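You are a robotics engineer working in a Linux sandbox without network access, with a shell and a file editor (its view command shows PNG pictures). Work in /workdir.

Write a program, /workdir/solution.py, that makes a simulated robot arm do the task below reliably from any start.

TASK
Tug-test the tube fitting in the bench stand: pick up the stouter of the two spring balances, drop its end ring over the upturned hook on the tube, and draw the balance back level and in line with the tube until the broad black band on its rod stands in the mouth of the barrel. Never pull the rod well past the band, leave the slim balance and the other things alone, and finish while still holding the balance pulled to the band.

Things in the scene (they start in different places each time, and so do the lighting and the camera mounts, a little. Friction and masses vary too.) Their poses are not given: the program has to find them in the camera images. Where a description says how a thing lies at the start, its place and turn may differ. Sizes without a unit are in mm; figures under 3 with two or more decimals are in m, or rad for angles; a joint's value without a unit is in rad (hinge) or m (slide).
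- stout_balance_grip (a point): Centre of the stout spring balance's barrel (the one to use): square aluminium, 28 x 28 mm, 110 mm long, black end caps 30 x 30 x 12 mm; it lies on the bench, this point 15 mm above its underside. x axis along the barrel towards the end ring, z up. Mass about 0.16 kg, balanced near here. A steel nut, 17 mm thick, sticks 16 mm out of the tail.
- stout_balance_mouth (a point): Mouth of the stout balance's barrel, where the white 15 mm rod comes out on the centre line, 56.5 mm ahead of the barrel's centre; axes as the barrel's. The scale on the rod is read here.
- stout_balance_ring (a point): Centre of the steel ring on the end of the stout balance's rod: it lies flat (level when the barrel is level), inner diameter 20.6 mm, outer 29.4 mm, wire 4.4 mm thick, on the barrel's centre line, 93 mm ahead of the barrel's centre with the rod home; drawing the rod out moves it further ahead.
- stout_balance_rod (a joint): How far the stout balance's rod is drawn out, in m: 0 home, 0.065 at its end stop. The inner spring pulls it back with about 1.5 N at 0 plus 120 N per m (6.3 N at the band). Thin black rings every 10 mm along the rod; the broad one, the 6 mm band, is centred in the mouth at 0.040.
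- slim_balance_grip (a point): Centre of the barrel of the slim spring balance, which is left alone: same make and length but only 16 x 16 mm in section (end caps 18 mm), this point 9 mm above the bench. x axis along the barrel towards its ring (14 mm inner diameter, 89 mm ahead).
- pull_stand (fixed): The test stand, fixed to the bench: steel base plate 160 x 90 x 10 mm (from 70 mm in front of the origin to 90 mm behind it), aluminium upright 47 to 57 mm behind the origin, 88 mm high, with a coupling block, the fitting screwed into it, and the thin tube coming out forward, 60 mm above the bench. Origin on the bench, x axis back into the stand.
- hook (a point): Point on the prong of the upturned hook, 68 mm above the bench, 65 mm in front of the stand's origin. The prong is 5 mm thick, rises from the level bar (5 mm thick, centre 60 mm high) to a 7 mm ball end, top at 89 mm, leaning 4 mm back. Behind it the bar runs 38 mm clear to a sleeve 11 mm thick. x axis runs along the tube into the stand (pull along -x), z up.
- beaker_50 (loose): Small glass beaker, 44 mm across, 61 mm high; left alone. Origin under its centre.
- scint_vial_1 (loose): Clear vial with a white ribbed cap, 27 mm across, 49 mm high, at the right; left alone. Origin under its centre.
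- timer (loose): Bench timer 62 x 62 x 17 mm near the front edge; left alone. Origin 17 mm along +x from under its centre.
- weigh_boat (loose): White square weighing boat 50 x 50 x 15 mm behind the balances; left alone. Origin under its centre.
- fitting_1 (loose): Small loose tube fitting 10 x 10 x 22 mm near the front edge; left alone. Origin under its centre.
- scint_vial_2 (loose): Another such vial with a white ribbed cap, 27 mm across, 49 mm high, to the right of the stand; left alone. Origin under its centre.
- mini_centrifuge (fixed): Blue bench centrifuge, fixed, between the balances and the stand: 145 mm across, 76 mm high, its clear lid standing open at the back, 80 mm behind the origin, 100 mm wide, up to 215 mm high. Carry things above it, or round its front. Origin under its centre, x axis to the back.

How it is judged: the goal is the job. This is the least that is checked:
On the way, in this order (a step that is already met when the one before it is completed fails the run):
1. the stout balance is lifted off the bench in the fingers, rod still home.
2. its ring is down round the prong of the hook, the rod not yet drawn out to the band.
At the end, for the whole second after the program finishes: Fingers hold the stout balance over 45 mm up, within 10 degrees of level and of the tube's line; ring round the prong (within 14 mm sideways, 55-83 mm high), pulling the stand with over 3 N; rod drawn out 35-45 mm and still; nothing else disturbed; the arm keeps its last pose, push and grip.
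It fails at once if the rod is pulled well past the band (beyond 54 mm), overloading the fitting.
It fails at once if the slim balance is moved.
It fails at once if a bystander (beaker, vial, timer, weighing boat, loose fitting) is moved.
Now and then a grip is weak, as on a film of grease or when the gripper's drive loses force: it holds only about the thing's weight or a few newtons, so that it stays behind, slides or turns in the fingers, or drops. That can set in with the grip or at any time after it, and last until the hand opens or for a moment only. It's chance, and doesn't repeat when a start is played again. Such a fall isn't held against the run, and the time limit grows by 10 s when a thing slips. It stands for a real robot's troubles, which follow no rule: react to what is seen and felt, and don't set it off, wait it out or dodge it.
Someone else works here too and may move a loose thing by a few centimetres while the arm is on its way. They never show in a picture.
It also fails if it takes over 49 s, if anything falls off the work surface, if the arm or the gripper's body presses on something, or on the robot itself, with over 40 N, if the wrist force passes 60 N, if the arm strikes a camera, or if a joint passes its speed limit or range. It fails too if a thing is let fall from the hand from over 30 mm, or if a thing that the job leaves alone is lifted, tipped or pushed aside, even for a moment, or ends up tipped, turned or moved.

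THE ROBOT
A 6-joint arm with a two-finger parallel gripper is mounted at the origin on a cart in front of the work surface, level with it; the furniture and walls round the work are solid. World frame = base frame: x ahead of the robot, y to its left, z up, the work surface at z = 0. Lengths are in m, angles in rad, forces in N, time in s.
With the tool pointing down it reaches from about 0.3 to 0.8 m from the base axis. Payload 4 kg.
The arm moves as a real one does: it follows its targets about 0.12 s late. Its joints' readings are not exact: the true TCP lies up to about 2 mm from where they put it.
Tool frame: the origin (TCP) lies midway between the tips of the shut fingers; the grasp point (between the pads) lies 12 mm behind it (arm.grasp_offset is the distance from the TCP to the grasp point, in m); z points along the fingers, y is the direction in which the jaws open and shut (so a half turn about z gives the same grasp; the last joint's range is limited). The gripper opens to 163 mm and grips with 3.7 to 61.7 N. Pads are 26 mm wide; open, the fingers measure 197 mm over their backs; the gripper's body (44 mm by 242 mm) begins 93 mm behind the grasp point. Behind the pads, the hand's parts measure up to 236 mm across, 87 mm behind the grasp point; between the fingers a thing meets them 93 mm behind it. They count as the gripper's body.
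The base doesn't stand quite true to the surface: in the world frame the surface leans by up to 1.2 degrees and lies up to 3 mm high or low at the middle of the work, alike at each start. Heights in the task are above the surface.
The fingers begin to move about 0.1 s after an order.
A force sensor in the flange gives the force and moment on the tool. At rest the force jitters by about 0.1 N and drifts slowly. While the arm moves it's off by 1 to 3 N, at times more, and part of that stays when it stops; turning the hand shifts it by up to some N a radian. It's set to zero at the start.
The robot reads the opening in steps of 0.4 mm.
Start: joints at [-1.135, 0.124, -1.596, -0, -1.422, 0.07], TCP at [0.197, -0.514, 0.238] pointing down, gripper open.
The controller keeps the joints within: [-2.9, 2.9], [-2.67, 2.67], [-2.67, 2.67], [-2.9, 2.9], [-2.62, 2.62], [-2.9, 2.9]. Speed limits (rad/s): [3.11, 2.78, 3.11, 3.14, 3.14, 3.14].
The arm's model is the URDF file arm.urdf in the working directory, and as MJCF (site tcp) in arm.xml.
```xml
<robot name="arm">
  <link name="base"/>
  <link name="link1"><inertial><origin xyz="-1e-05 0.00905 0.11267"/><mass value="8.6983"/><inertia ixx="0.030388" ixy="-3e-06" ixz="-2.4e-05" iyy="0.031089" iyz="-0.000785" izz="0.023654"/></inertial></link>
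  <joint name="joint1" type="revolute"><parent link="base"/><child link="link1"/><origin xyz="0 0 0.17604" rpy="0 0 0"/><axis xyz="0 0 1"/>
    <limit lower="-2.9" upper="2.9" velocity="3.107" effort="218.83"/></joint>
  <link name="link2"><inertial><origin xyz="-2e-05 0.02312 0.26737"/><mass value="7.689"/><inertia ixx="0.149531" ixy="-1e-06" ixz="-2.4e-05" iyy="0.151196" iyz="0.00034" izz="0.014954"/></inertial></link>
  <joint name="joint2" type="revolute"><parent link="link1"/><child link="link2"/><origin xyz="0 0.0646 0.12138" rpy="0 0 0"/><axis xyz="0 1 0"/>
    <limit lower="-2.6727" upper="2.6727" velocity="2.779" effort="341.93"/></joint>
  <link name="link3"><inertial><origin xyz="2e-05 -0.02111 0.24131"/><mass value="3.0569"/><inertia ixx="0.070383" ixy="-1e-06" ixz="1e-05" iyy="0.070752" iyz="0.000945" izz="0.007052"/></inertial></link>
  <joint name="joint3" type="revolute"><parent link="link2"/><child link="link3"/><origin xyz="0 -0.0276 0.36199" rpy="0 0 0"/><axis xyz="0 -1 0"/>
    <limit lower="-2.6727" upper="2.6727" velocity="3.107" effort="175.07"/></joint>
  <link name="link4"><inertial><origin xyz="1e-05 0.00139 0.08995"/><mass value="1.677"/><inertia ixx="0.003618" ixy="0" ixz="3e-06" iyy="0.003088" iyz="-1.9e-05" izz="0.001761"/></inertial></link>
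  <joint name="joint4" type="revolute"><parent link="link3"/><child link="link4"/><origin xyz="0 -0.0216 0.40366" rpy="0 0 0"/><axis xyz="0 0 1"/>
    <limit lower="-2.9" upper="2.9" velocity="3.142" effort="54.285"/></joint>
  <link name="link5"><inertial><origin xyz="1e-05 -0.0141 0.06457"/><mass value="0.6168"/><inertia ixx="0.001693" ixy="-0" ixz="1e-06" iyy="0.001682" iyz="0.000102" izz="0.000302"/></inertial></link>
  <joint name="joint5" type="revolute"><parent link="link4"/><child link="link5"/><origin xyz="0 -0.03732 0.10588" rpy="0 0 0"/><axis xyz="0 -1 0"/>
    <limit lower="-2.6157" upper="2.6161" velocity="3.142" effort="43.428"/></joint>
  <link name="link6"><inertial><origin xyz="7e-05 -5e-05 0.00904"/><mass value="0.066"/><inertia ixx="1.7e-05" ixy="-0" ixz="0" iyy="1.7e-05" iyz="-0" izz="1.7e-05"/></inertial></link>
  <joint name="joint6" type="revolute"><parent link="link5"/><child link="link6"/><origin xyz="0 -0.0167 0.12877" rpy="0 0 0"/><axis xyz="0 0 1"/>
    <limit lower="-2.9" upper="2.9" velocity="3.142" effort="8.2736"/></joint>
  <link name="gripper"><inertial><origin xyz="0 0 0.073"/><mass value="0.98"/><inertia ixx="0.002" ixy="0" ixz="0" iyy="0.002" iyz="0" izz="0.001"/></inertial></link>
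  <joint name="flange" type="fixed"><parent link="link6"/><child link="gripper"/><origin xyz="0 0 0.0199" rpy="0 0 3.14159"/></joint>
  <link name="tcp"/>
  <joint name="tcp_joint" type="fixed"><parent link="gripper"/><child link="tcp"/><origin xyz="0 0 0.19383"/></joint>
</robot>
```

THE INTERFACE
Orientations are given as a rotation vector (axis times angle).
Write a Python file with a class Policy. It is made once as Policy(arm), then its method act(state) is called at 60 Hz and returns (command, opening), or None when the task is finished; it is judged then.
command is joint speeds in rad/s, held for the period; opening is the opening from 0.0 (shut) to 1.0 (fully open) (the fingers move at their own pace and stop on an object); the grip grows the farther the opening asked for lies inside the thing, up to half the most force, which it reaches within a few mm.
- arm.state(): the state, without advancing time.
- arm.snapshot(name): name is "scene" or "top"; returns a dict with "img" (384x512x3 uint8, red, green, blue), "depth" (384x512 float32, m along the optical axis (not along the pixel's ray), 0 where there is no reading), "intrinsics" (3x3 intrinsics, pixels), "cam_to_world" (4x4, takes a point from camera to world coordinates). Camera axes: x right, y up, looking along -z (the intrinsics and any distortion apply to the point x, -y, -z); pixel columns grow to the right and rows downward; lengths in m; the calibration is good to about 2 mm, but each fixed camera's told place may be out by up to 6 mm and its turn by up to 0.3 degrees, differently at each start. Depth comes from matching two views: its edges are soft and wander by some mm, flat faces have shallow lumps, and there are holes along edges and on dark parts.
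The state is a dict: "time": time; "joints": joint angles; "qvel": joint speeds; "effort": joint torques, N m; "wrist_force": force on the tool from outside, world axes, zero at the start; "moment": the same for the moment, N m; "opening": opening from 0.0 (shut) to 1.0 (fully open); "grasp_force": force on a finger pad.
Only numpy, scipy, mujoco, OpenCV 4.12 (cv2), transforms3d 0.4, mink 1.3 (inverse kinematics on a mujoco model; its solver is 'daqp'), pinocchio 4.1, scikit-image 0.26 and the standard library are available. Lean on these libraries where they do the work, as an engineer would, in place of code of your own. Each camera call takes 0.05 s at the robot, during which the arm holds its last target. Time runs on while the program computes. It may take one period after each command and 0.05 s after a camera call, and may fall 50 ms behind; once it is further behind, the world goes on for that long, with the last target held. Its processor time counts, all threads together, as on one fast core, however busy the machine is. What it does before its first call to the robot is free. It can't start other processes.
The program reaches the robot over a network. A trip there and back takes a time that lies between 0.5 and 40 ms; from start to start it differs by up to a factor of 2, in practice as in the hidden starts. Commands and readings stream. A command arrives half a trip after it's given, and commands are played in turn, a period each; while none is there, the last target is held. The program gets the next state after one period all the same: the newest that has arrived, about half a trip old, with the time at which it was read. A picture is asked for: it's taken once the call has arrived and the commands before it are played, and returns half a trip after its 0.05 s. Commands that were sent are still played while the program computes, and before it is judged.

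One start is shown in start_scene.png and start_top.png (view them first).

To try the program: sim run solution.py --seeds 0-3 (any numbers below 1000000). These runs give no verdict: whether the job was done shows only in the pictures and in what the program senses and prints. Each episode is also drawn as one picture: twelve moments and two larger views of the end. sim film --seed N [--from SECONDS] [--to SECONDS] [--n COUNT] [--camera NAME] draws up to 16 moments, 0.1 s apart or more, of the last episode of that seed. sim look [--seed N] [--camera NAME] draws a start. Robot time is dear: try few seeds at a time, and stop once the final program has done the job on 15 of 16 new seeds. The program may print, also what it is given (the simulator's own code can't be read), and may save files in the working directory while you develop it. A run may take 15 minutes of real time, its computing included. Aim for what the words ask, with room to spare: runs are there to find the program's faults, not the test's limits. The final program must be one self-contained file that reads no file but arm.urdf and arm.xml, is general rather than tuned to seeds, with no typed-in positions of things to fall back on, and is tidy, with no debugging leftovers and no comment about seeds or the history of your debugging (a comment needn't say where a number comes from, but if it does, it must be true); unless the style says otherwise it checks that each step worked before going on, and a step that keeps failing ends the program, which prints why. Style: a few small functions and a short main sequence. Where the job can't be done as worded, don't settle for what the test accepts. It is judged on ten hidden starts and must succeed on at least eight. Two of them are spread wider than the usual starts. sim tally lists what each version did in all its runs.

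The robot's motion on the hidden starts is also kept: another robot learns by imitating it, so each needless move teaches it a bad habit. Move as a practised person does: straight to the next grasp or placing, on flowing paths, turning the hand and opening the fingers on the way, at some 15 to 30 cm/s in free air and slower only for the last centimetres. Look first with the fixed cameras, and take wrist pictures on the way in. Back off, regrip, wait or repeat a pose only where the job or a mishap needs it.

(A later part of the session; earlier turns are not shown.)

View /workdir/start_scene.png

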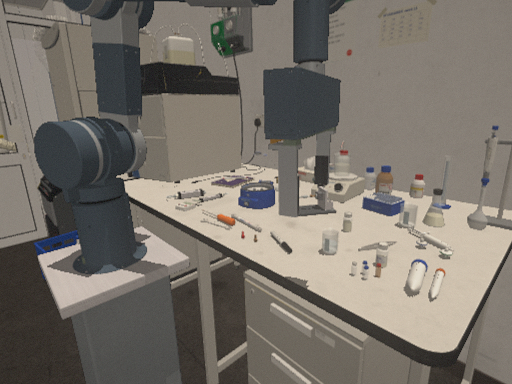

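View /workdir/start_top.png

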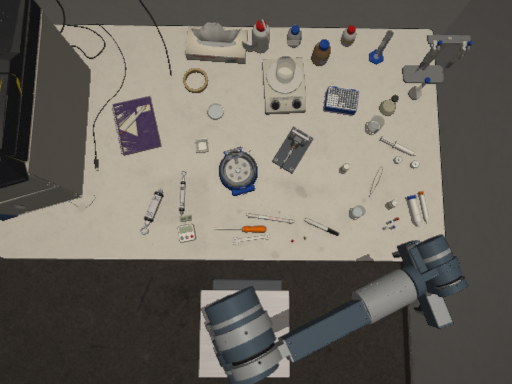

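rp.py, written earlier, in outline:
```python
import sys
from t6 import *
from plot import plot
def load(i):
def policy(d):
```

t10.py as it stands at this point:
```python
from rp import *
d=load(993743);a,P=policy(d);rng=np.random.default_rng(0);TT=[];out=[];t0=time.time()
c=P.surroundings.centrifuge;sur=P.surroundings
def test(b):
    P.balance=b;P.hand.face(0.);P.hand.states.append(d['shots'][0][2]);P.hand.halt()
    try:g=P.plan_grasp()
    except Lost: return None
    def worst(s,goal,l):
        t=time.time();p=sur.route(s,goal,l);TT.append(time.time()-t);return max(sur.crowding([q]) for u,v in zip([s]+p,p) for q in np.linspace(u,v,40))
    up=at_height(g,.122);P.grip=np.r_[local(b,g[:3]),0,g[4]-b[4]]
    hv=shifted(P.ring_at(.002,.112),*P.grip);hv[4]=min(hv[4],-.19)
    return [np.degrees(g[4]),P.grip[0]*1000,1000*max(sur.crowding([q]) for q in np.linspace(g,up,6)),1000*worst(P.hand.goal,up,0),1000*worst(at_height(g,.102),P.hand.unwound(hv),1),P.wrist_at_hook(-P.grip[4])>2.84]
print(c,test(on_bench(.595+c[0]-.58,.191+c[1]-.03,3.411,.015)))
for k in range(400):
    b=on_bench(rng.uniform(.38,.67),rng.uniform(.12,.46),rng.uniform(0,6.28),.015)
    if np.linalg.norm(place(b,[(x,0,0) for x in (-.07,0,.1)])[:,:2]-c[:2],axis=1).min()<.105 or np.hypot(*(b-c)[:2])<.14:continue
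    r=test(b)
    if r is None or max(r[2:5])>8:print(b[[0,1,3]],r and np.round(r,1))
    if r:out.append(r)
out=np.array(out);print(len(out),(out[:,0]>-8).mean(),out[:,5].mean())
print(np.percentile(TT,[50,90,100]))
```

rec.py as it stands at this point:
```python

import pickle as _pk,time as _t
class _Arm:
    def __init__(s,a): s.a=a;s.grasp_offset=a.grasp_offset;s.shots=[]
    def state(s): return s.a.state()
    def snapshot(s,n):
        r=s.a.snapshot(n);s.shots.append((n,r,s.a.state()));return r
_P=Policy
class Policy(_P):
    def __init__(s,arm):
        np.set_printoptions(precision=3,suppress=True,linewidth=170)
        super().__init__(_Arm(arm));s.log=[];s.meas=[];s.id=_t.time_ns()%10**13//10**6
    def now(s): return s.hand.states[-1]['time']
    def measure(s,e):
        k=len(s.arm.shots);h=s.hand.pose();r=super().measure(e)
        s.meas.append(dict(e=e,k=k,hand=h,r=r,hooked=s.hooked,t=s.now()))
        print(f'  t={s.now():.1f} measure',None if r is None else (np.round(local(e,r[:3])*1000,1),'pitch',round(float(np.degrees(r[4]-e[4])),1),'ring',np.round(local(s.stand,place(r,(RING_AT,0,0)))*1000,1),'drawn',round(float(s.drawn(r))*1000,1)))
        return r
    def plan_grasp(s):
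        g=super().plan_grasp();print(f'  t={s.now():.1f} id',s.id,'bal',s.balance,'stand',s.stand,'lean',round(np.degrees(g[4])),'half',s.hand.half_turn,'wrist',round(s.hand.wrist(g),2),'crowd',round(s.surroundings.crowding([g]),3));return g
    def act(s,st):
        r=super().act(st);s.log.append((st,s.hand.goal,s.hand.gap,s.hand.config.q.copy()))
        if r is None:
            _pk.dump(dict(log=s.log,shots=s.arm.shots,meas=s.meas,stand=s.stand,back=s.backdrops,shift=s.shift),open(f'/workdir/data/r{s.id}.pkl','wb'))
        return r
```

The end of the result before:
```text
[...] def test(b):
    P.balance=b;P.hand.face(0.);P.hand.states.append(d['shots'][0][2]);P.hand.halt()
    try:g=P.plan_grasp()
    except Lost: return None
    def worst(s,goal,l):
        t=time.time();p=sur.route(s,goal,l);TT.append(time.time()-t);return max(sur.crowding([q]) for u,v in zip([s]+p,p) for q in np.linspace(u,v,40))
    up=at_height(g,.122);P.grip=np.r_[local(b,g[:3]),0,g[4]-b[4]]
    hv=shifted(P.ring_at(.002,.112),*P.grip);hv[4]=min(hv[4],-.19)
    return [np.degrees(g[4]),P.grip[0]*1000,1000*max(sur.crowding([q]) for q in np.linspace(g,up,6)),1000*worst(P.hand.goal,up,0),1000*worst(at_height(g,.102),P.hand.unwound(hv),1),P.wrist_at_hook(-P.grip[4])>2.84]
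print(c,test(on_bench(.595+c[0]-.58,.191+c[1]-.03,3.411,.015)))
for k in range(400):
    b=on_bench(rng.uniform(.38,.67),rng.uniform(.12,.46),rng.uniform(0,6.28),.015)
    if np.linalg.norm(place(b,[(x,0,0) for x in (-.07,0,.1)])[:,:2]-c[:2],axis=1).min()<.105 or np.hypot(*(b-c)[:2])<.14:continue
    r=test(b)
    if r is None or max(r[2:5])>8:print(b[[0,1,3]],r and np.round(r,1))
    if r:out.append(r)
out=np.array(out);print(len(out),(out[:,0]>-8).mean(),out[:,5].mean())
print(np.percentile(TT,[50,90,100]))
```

```bash
cd /workdir && sed -i 's/    hv=shifted(P.ring_at(.002,.112),\*P.grip);hv\[4\]=min(hv\[4\],-.19)/    hv=P.hover()/; s/except Lost: return None/except Mishap: return None/; s/P.wrist_at_hook(-P.grip\[4\])>2.84/not P.suits_hook(-P.grip[4])/' t10.py && python t10.py
```

```bash
cd /workdir && sim run solution.py --seeds 300-307; sim tally | tail -1
```

```text
[ 0.583  0.028  0.004  0.256 -0.018] [np.float64(11.02462265562465), np.float64(24.00000000000001), np.float64(0.0), np.float64(0.0), np.float64(0.0), True]
358 0.06983240223463687 0.002793296089385475
[0.003 0.006 0.076]
```

```text
seed 300: ran (20.91 s, 1.17 s of it while the program computed)
  peaks (forces smoothed over 0.04 s; joint_speed as a share of its limit): {'wrist_N': 9.39, 'joint_speed': 0.64}; upsets: ['stout_balance was moved 15 mm at 3.5 s']
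  printed:
    The balance has been moved.
    Holding the rod 39.1 mm out with 6.4 N.
seed 301: ran (14.29 s, 0.95 s of it while the program computed)
  peaks (forces smoothed over 0.04 s; joint_speed as a share of its limit): {'wrist_N': 7.93, 'joint_speed': 0.29}; upsets: ['stout_balance was moved 23 mm at 3.3 s']
  printed:
    The balance has been moved.
    Holding the rod 40.0 mm out with 6.6 N.
seed 302: ran (20.35 s, 1.04 s of it while the program computed)
  peaks (forces smoothed over 0.04 s; joint_speed as a share of its limit): {'wrist_N': 7.93, 'joint_speed': 0.64}; upsets: ['stout_balance was moved 35 mm at 3.2 s']
  printed:
    The balance has been moved.
    Holding the rod 40.2 mm out with 7.5 N.
seed 303: ran (12.62 s, 0.75 s of it while the program computed)
  peaks (forces smoothed over 0.04 s; joint_speed as a share of its limit): {'wrist_N': 6.85, 'joint_speed': 0.23}
  printed:
    Holding the rod 40.1 mm out with 7.7 N.
seed 304: ran (14.49 s, 0.8 s of it while the program computed)
  peaks (forces smoothed over 0.04 s; joint_speed as a share of its limit): {'wrist_N': 6.72, 'joint_speed': 0.66}
  printed:
    Holding the rod 39.8 mm out with 7.1 N.
seed 305: ran (15.22 s, 1.12 s of it while the program computed)
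  peaks (forces smoothed over 0.04 s; joint_speed as a share of its limit): {'wrist_N': 7.57, 'joint_speed': 0.35}; upsets: ['stout_balance was moved 32 mm at 3.4 s']
  printed:
    The balance has been moved.
    Holding the rod 39.5 mm out with 5.6 N.
seed 306: ran (15.19 s, 1.13 s of it while the program computed)
  peaks (forces smoothed over 0.04 s; joint_speed as a share of its limit): {'wrist_N': 6.74, 'joint_speed': 0.31}; upsets: ['stout_balance was moved 31 mm at 3.4 s']
  printed:
    The balance has been moved.
    Holding the rod 40.0 mm out with 6.1 N.
seed 307: ran (20.91 s, 1.03 s of it while the program computed)
  peaks (forces smoothed over 0.04 s; joint_speed as a share of its limit): {'wrist_N': 6.57, 'joint_speed': 0.63}
  printed:
    The balance has been moved.
    Holding the rod 40.6 mm out with 6.7 N.
seed 300 drawn, picture: /workdir/pics/film_94_300.png
seed 301 drawn, picture: /workdir/pics/film_94_301.png
seed 302 drawn, picture: /workdir/pics/film_94_302.png
seed 303 drawn, picture: /workdir/pics/film_94_303.png
seed 304 drawn, picture: /workdir/pics/film_94_304.png
seed 305 drawn, picture: /workdir/pics/film_94_305.png
seed 306 drawn, picture: /workdir/pics/film_94_306.png
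seed 307 drawn, picture: /workdir/pics/film_94_307.png
8 run
version 26, solution.py as it stands: 8 runs, on seeds 300-307; peak wrist force 9 N, highest fall 0 mm, largest shift of a thing to be left alone 0 mm
```

View /workdir/pics/film_94_307.png

```bash
cd /workdir && for s in 300 302 307; do sim film --seed $s --from 0 --to 15 --n 4 --camera top; done; python - <<'E'
import cv2,glob,os,numpy as np
fs=sorted(glob.glob('/workdir/pics/part_*_30*.png'),key=os.path.getmtime)[-3:]
im=[cv2.imread(f) for f in fs];print([i.shape for i in im])
cv2.imwrite('/workdir/pics/o.png',np.vstack(im))
E
```

View /workdir/pics/o.png

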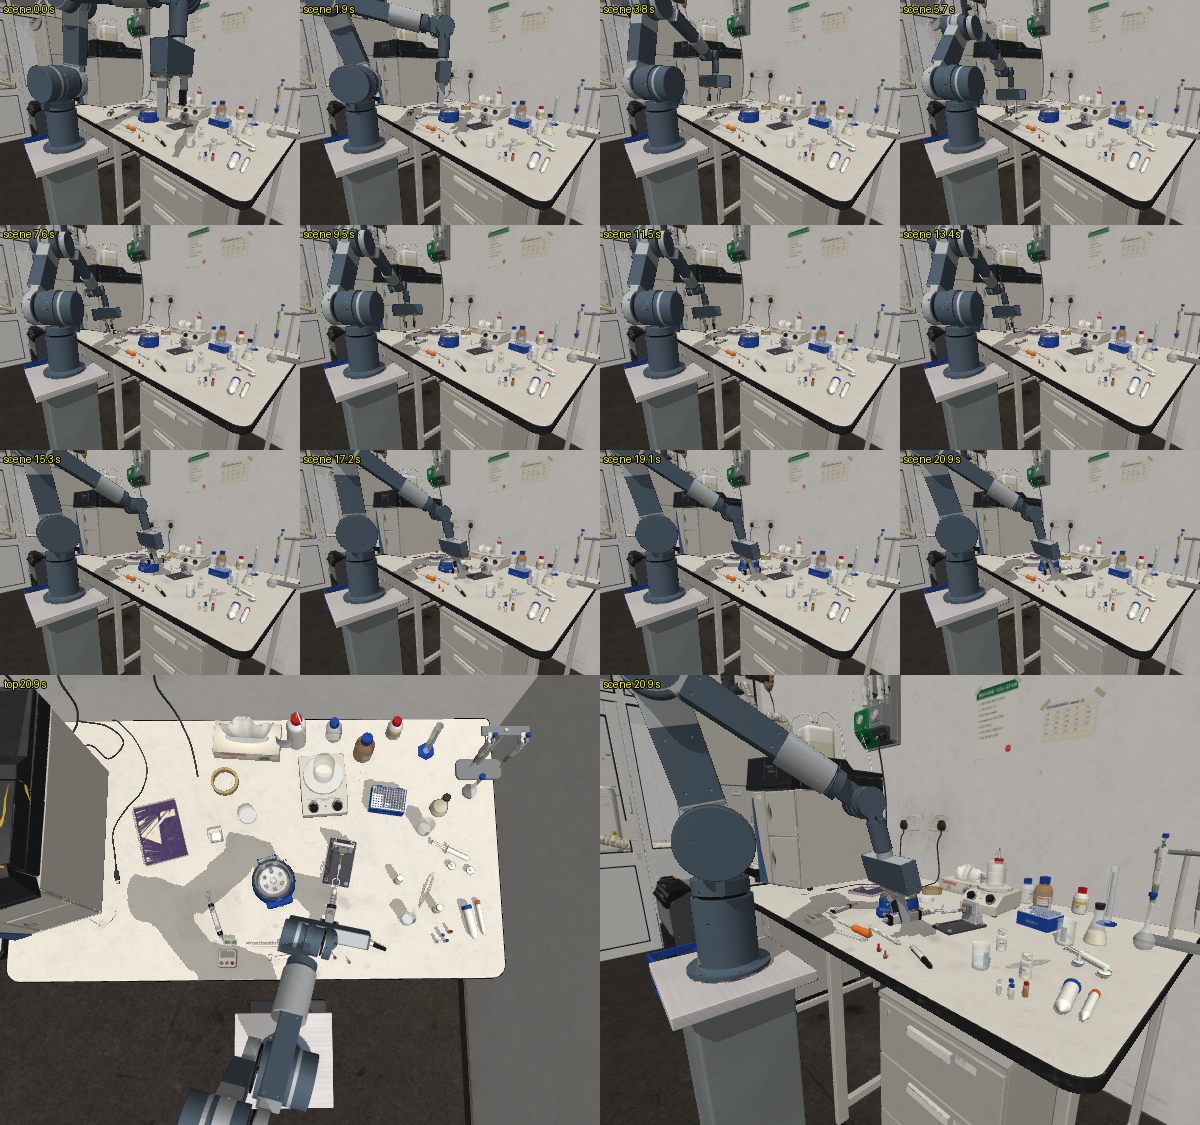

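```text
picture: /workdir/pics/part_23_300.png
picture: /workdir/pics/part_24_302.png
picture: /workdir/pics/part_25_307.png
[(900, 1200, 3), (900, 1200, 3), (900, 1200, 3)]
```

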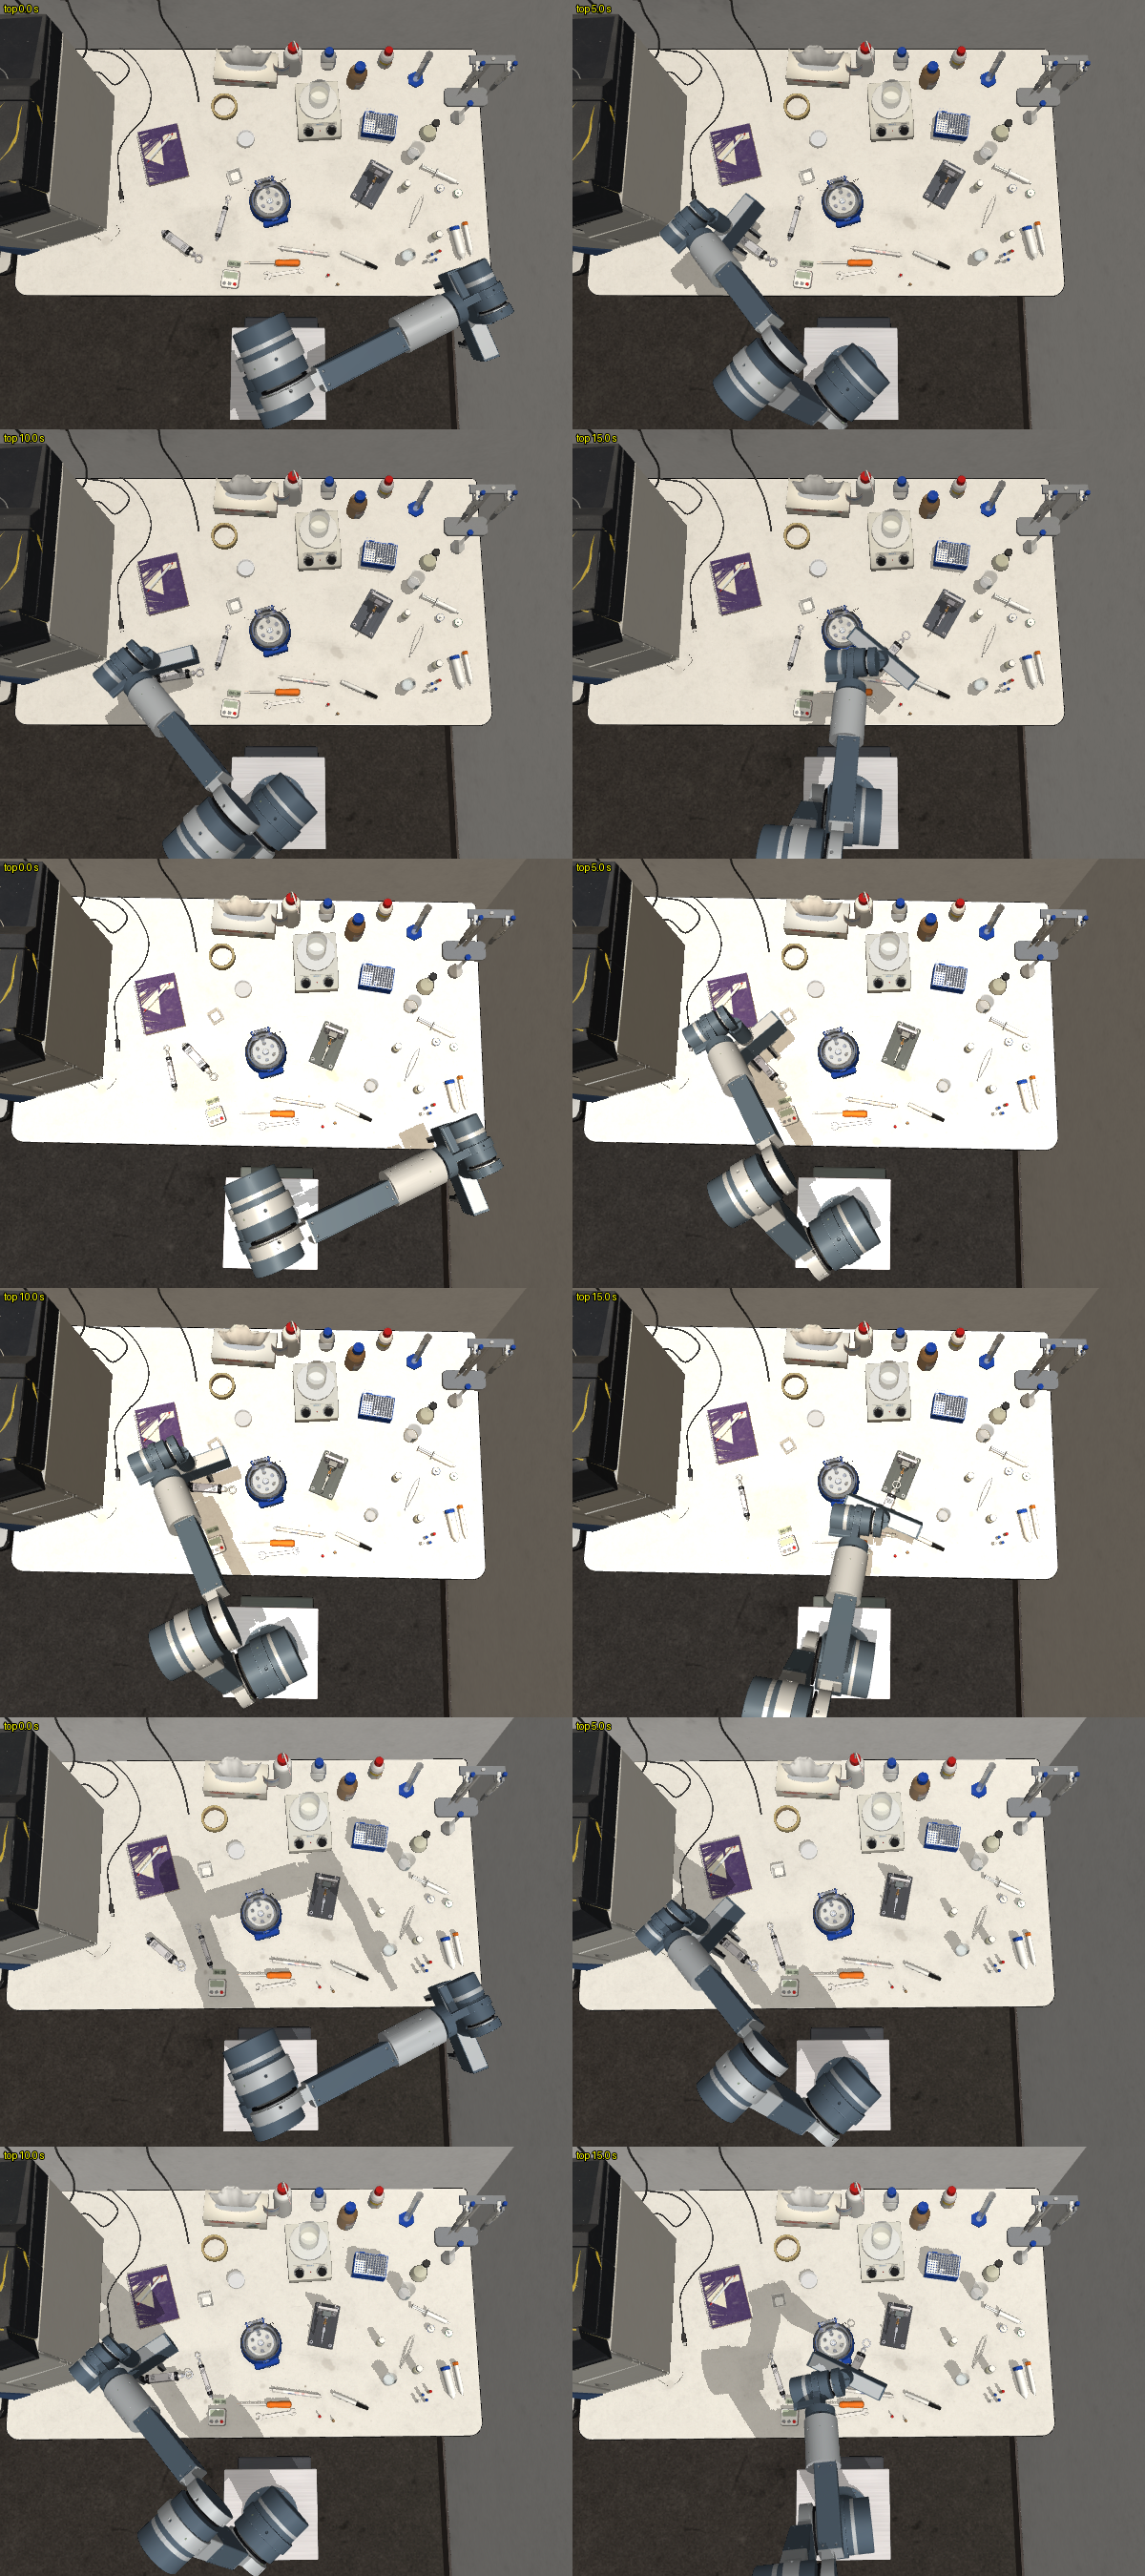

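```bash
cd /workdir && sim run solution.py --seeds 308-315 | grep -v drawn; sim tally | tail -1
```

```text
seed 308: ran (13.77 s, 1.28 s of it while the program computed)
  peaks (forces smoothed over 0.04 s; joint_speed as a share of its limit): {'wrist_N': 6.84, 'joint_speed': 0.28}; upsets: ['stout_balance was moved 21 mm at 2.9 s']
  printed:
    The balance has been moved.
    Holding the rod 40.3 mm out with 6.9 N.
seed 309: ran (14.17 s, 0.92 s of it while the program computed)
  peaks (forces smoothed over 0.04 s; joint_speed as a share of its limit): {'wrist_N': 6.53, 'joint_speed': 0.24}
  printed:
    Holding the rod 39.9 mm out with 7.5 N.
seed 310: ran (12.73 s, 0.79 s of it while the program computed)
  peaks (forces smoothed over 0.04 s; joint_speed as a share of its limit): {'wrist_N': 7.26, 'joint_speed': 0.24}
  printed:
    Holding the rod 39.8 mm out with 6.1 N.
seed 311: ran (13.43 s, 0.81 s of it while the program computed)
  peaks (forces smoothed over 0.04 s; joint_speed as a share of its limit): {'wrist_N': 7.11, 'joint_speed': 0.55}
  printed:
    Holding the rod 40.0 mm out with 6.6 N.
seed 312: ran (13.88 s, 1.19 s of it while the program computed)
  peaks (forces smoothed over 0.04 s; joint_speed as a share of its limit): {'wrist_N': 6.74, 'joint_speed': 0.25}; upsets: ['stout_balance was moved 31 mm at 3.5 s']
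  printed:
    The balance has been moved.
    Holding the rod 38.2 mm out with 7.3 N.
seed 313: ran (14.17 s, 1.02 s of it while the program computed)
  peaks (forces smoothed over 0.04 s; joint_speed as a share of its limit): {'wrist_N': 6.85, 'joint_speed': 0.35}; upsets: ['stout_balance was moved 16 mm at 3.2 s']
  printed:
    The balance has been moved.
    Holding the rod 40.1 mm out with 5.8 N.
seed 314: ran (20.57 s, 1.07 s of it while the program computed)
  peaks (forces smoothed over 0.04 s; joint_speed as a share of its limit): {'wrist_N': 6.73, 'joint_speed': 0.64}; upsets: ['stout_balance was moved 18 mm at 3.2 s']
  printed:
    The balance has been moved.
    Holding the rod 40.5 mm out with 7.4 N.
seed 315: ran (14.88 s, 1.06 s of it while the program computed)
  peaks (forces smoothed over 0.04 s; joint_speed as a share of its limit): {'wrist_N': 7.15, 'joint_speed': 0.38}
  printed:
    Mishap: the balance slid out of the fingers.
    The balance has been moved.
    Holding the rod 39.0 mm out with 7.6 N.
8 run
version 26, solution.py as it stands: 16 runs, on seeds 300-315; peak wrist force 9 N, highest fall 2 mm, largest shift of a thing to be left alone 0 mm
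```

```bash
cd /workdir && python - <<'E'
import cv2,glob,os,numpy as np
o=[]
for s in range(300,316):
    f=sorted(glob.glob(f'pics/film_*_{s}.png'),key=os.path.getmtime)[-1];im=cv2.imread(f)
    a=cv2.resize(im[875:955,855:1015],None,fx=3,fy=3,interpolation=cv2.INTER_CUBIC);b=cv2.resize(im[825:945,270:430],None,fx=3,fy=3,interpolation=cv2.INTER_CUBIC)[60:300]
    t=np.vstack([a,b]);cv2.putText(t,str(s),(4,20),0,.7,(0,0,255),2);o.append(t)
cv2.imwrite('pics/o.png',np.vstack([np.hstack(o[i:i+4]) for i in range(0,16,4)]))
E
(cat solution.py rec.py; echo "MODE='land'"; sed 's/y=-.03/y=.021/' inj.py) > dev_land.py; sed -i 's/        g=super().plan_grasp()$/        g=super().plan_grasp();print("  skew",local(np.r_[0,0,0,g[3:]],s.skew))/' dev_land.py; sim run dev_land.py --seeds 303 | grep -v drawn,; sim tally | tail -2; python -m pyflakes solution.py 2>&1 | head
```

View /workdir/pics/o.png

```text
seed 303: ran (13.02 s, 0.96 s of it while the program computed)
  peaks (forces smoothed over 0.04 s; joint_speed as a share of its limit): {'wrist_N': 6.84, 'joint_speed': 0.24}
  printed:
      t=0.0 id 4120259 bal [ 0.533  0.214  0.018  0.5   -0.017] stand [ 0.649 -0.18   0.004 -0.517 -0.015] lean -16 half 0.0 wrist -0.08 crowd 0.0
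      skew [0. 0. 0.]
      t=7.6 measure (array([-0.6, 19.3,  3.6]), 'pitch', 0.0, 'ring', array([-64.8,  21.2, 115.7]), 'drawn', -7.5)
      t=11.3 measure (array([ 2. ,  0. , -1.5]), 'pitch', 0.2, 'ring', array([-112.9,    0.3,   69.9]), 'drawn', 40.6)
    Holding the rod 40.0 mm out with 5.5 N.
1 run
version 26, solution.py as it stands: 16 runs, on seeds 300-315; peak wrist force 9 N, highest fall 2 mm, largest shift of a thing to be left alone 0 mm
version 27, dev_land.py: 1 runs, on seeds 303; peak wrist force 7 N, highest fall 0 mm, largest shift of a thing to be left alone 0 mm
```

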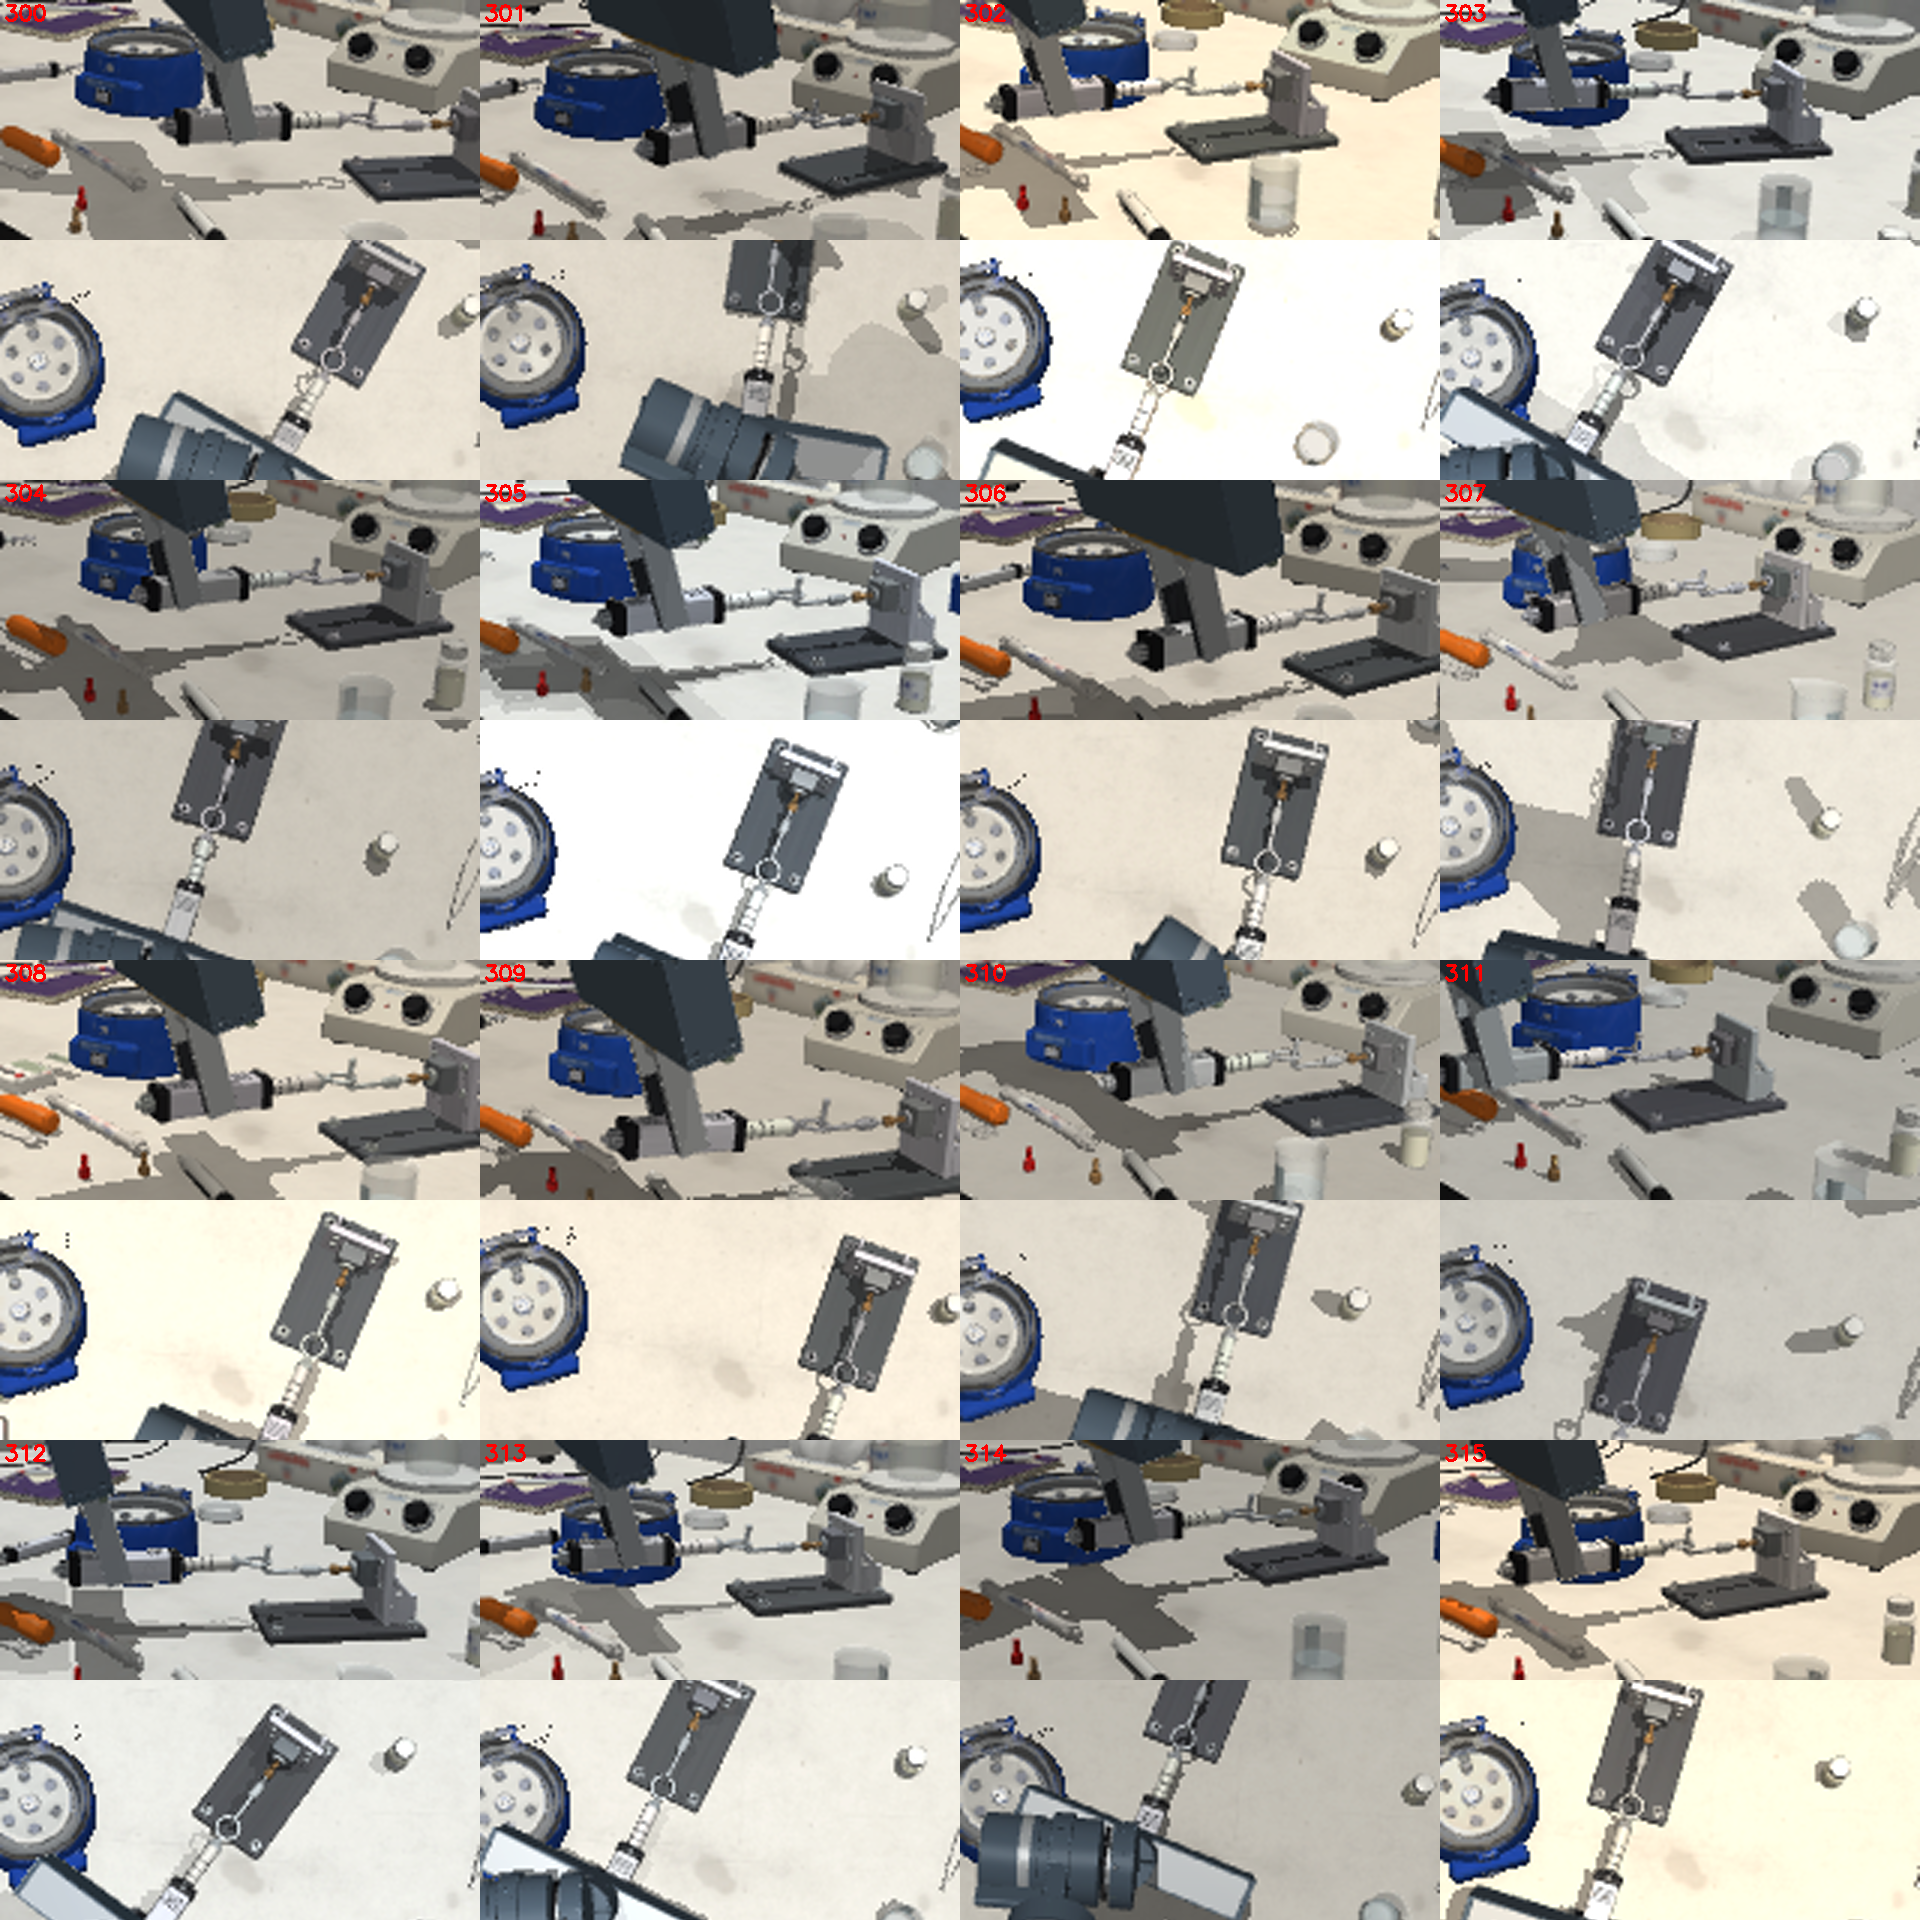

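```bash
cd /workdir && python - <<'E'
from rp import *
d=load(1303341);a,P=policy(d);log=d['log'];k=int(np.argmax([l[0]['wrist_force'][2]>9 for l in log]))
P.hand.states.extend(l[0] for l in log[k-11:k+7]);P.hand.halt()
print('side in hand axes (the +y finger landed):',P.hand.struck_side()@axes(P.hand.goal))
E
grep -n -i -E 'seed|debug|pickle|TODO' solution.py; wc -l solution.py; awk 'length>120' solution.py; sed -n '/def plan_grasp/,/def turn_on_bench/p' solution.py; sim tally | tail -4
```

```text
side in hand axes (the +y finger landed): [ 0.  1. -0.]
1011 solution.py
    def plan_grasp(self):
        """Choose a grasp and an opening that clear the other things, and the hand's side that suits the last joint."""
        def grasp_for(lean, along):
            pose = shifted(self.balance, x=along, z=GRIP_ABOVE_AXIS, pitch=-lean)
            return np.r_[pose[:3] + self.skew, pose[YAW], max(pose[PITCH], -MAX_LEAN)]

        def grasp_cost(option):
            lean, along = option
            return (200 * self.surroundings.crowding([grasp_for(*option)]) + 4000 * (OPEN_GAP - gaps[along]) ** 2
                    + abs(lean - LEAN) + 15 * abs(along))

        def side_cost(half_turn):
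            self.hand.face(half_turn)
            here, there = abs(self.hand.wrist(grasp)), self.wrist_at_hook(lean)
            return 100 * (here > WRIST_RANGE) + 10 * (there > WRIST_RANGE) + there

        gaps = {x: self.surroundings.safe_gap(shifted(self.balance, x=x)) for x in np.linspace(-0.024, 0.024, 5)}
        lean, along = min(product(np.radians(np.arange(-25, 21, 5)), gaps), key=grasp_cost)
        grasp, self.hand.gap = grasp_for(lean, along), max(gaps[along], TIGHT_GAP)
        if self.surroundings.crowding([grasp]) > 0.02:
            raise Mishap("there is no room for the hand where the balance lies")
        self.hand.face(min((0.0, np.pi), key=side_cost))
        return self.hand.unwound(grasp)

    def travel(self, goal):
        """Rise clear of the low things, then go to goal."""
        hand = self.hand
        clear = max(hand.goal, at_height(hand.goal, CARRY_HEIGHT - 0.01), key=lambda pose: pose[Z])
        route = self.surroundings.route(clear, goal, hand.holding)
        yield from hand.move(clear, BRISK)
        for waypoint in route:
            yield from hand.move(waypoint, FAST)

    def pick(self):
        """Go to the balance, check on the way down that it still lies there, and grip it."""
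        hand, grasp = self.hand, self.plan_grasp()
        yield from self.travel(at_height(grasp, CARRY_HEIGHT + 0.01))
        yield from hand.move(grasp + [0, 0, 0.034, 0, 0], BRISK)
        scene = self.view("scene")
        if self.sighting and has_moved(*self.sighting, scene):
            print("The balance has been moved.")
            self.follow(scene)
            grasp = self.plan_grasp()
            yield from hand.move(grasp + [0, 0, 0.034, 0, 0], BRISK)
        if not (yield from hand.creep(grasp, hand.pressed(9), 0.3, SLOW * hand.gap / OPEN_GAP)):
            yield from hand.wait(0.1)
            self.skew = self.skew + 0.006 * hand.struck_side()
            raise Lost("the fingers came down on something")
        if self.shift is None:
            hand.gap = SHUT_GAP
            yield from hand.wait(DT)
            self.second_look(self.view("top"), self.view("scene"))    # while the fingers close
        yield from hand.close()
        self.take_grip(self.balance)
        if not self.suits_hook(-self.grip[PITCH]):
            yield from self.turn_on_bench()

    def turn_on_bench(self):
version 24, dev.py: 4 runs, on seeds 8,207,211,215; peak wrist force 28 N, highest fall 24 mm, largest shift of a thing to be left alone 36 mm
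version 25, dev.py: 3 runs, on seeds 7,205,215; peak wrist force 7 N, highest fall 0 mm, largest shift of a thing to be left alone 0 mm
version 26, solution.py as it stands: 16 runs, on seeds 300-315; peak wrist force 9 N, highest fall 2 mm, largest shift of a thing to be left alone 0 mm
version 27, dev_land.py: 1 runs, on seeds 303; peak wrist force 7 N, highest fall 0 mm, largest shift of a thing to be left alone 0 mm
```

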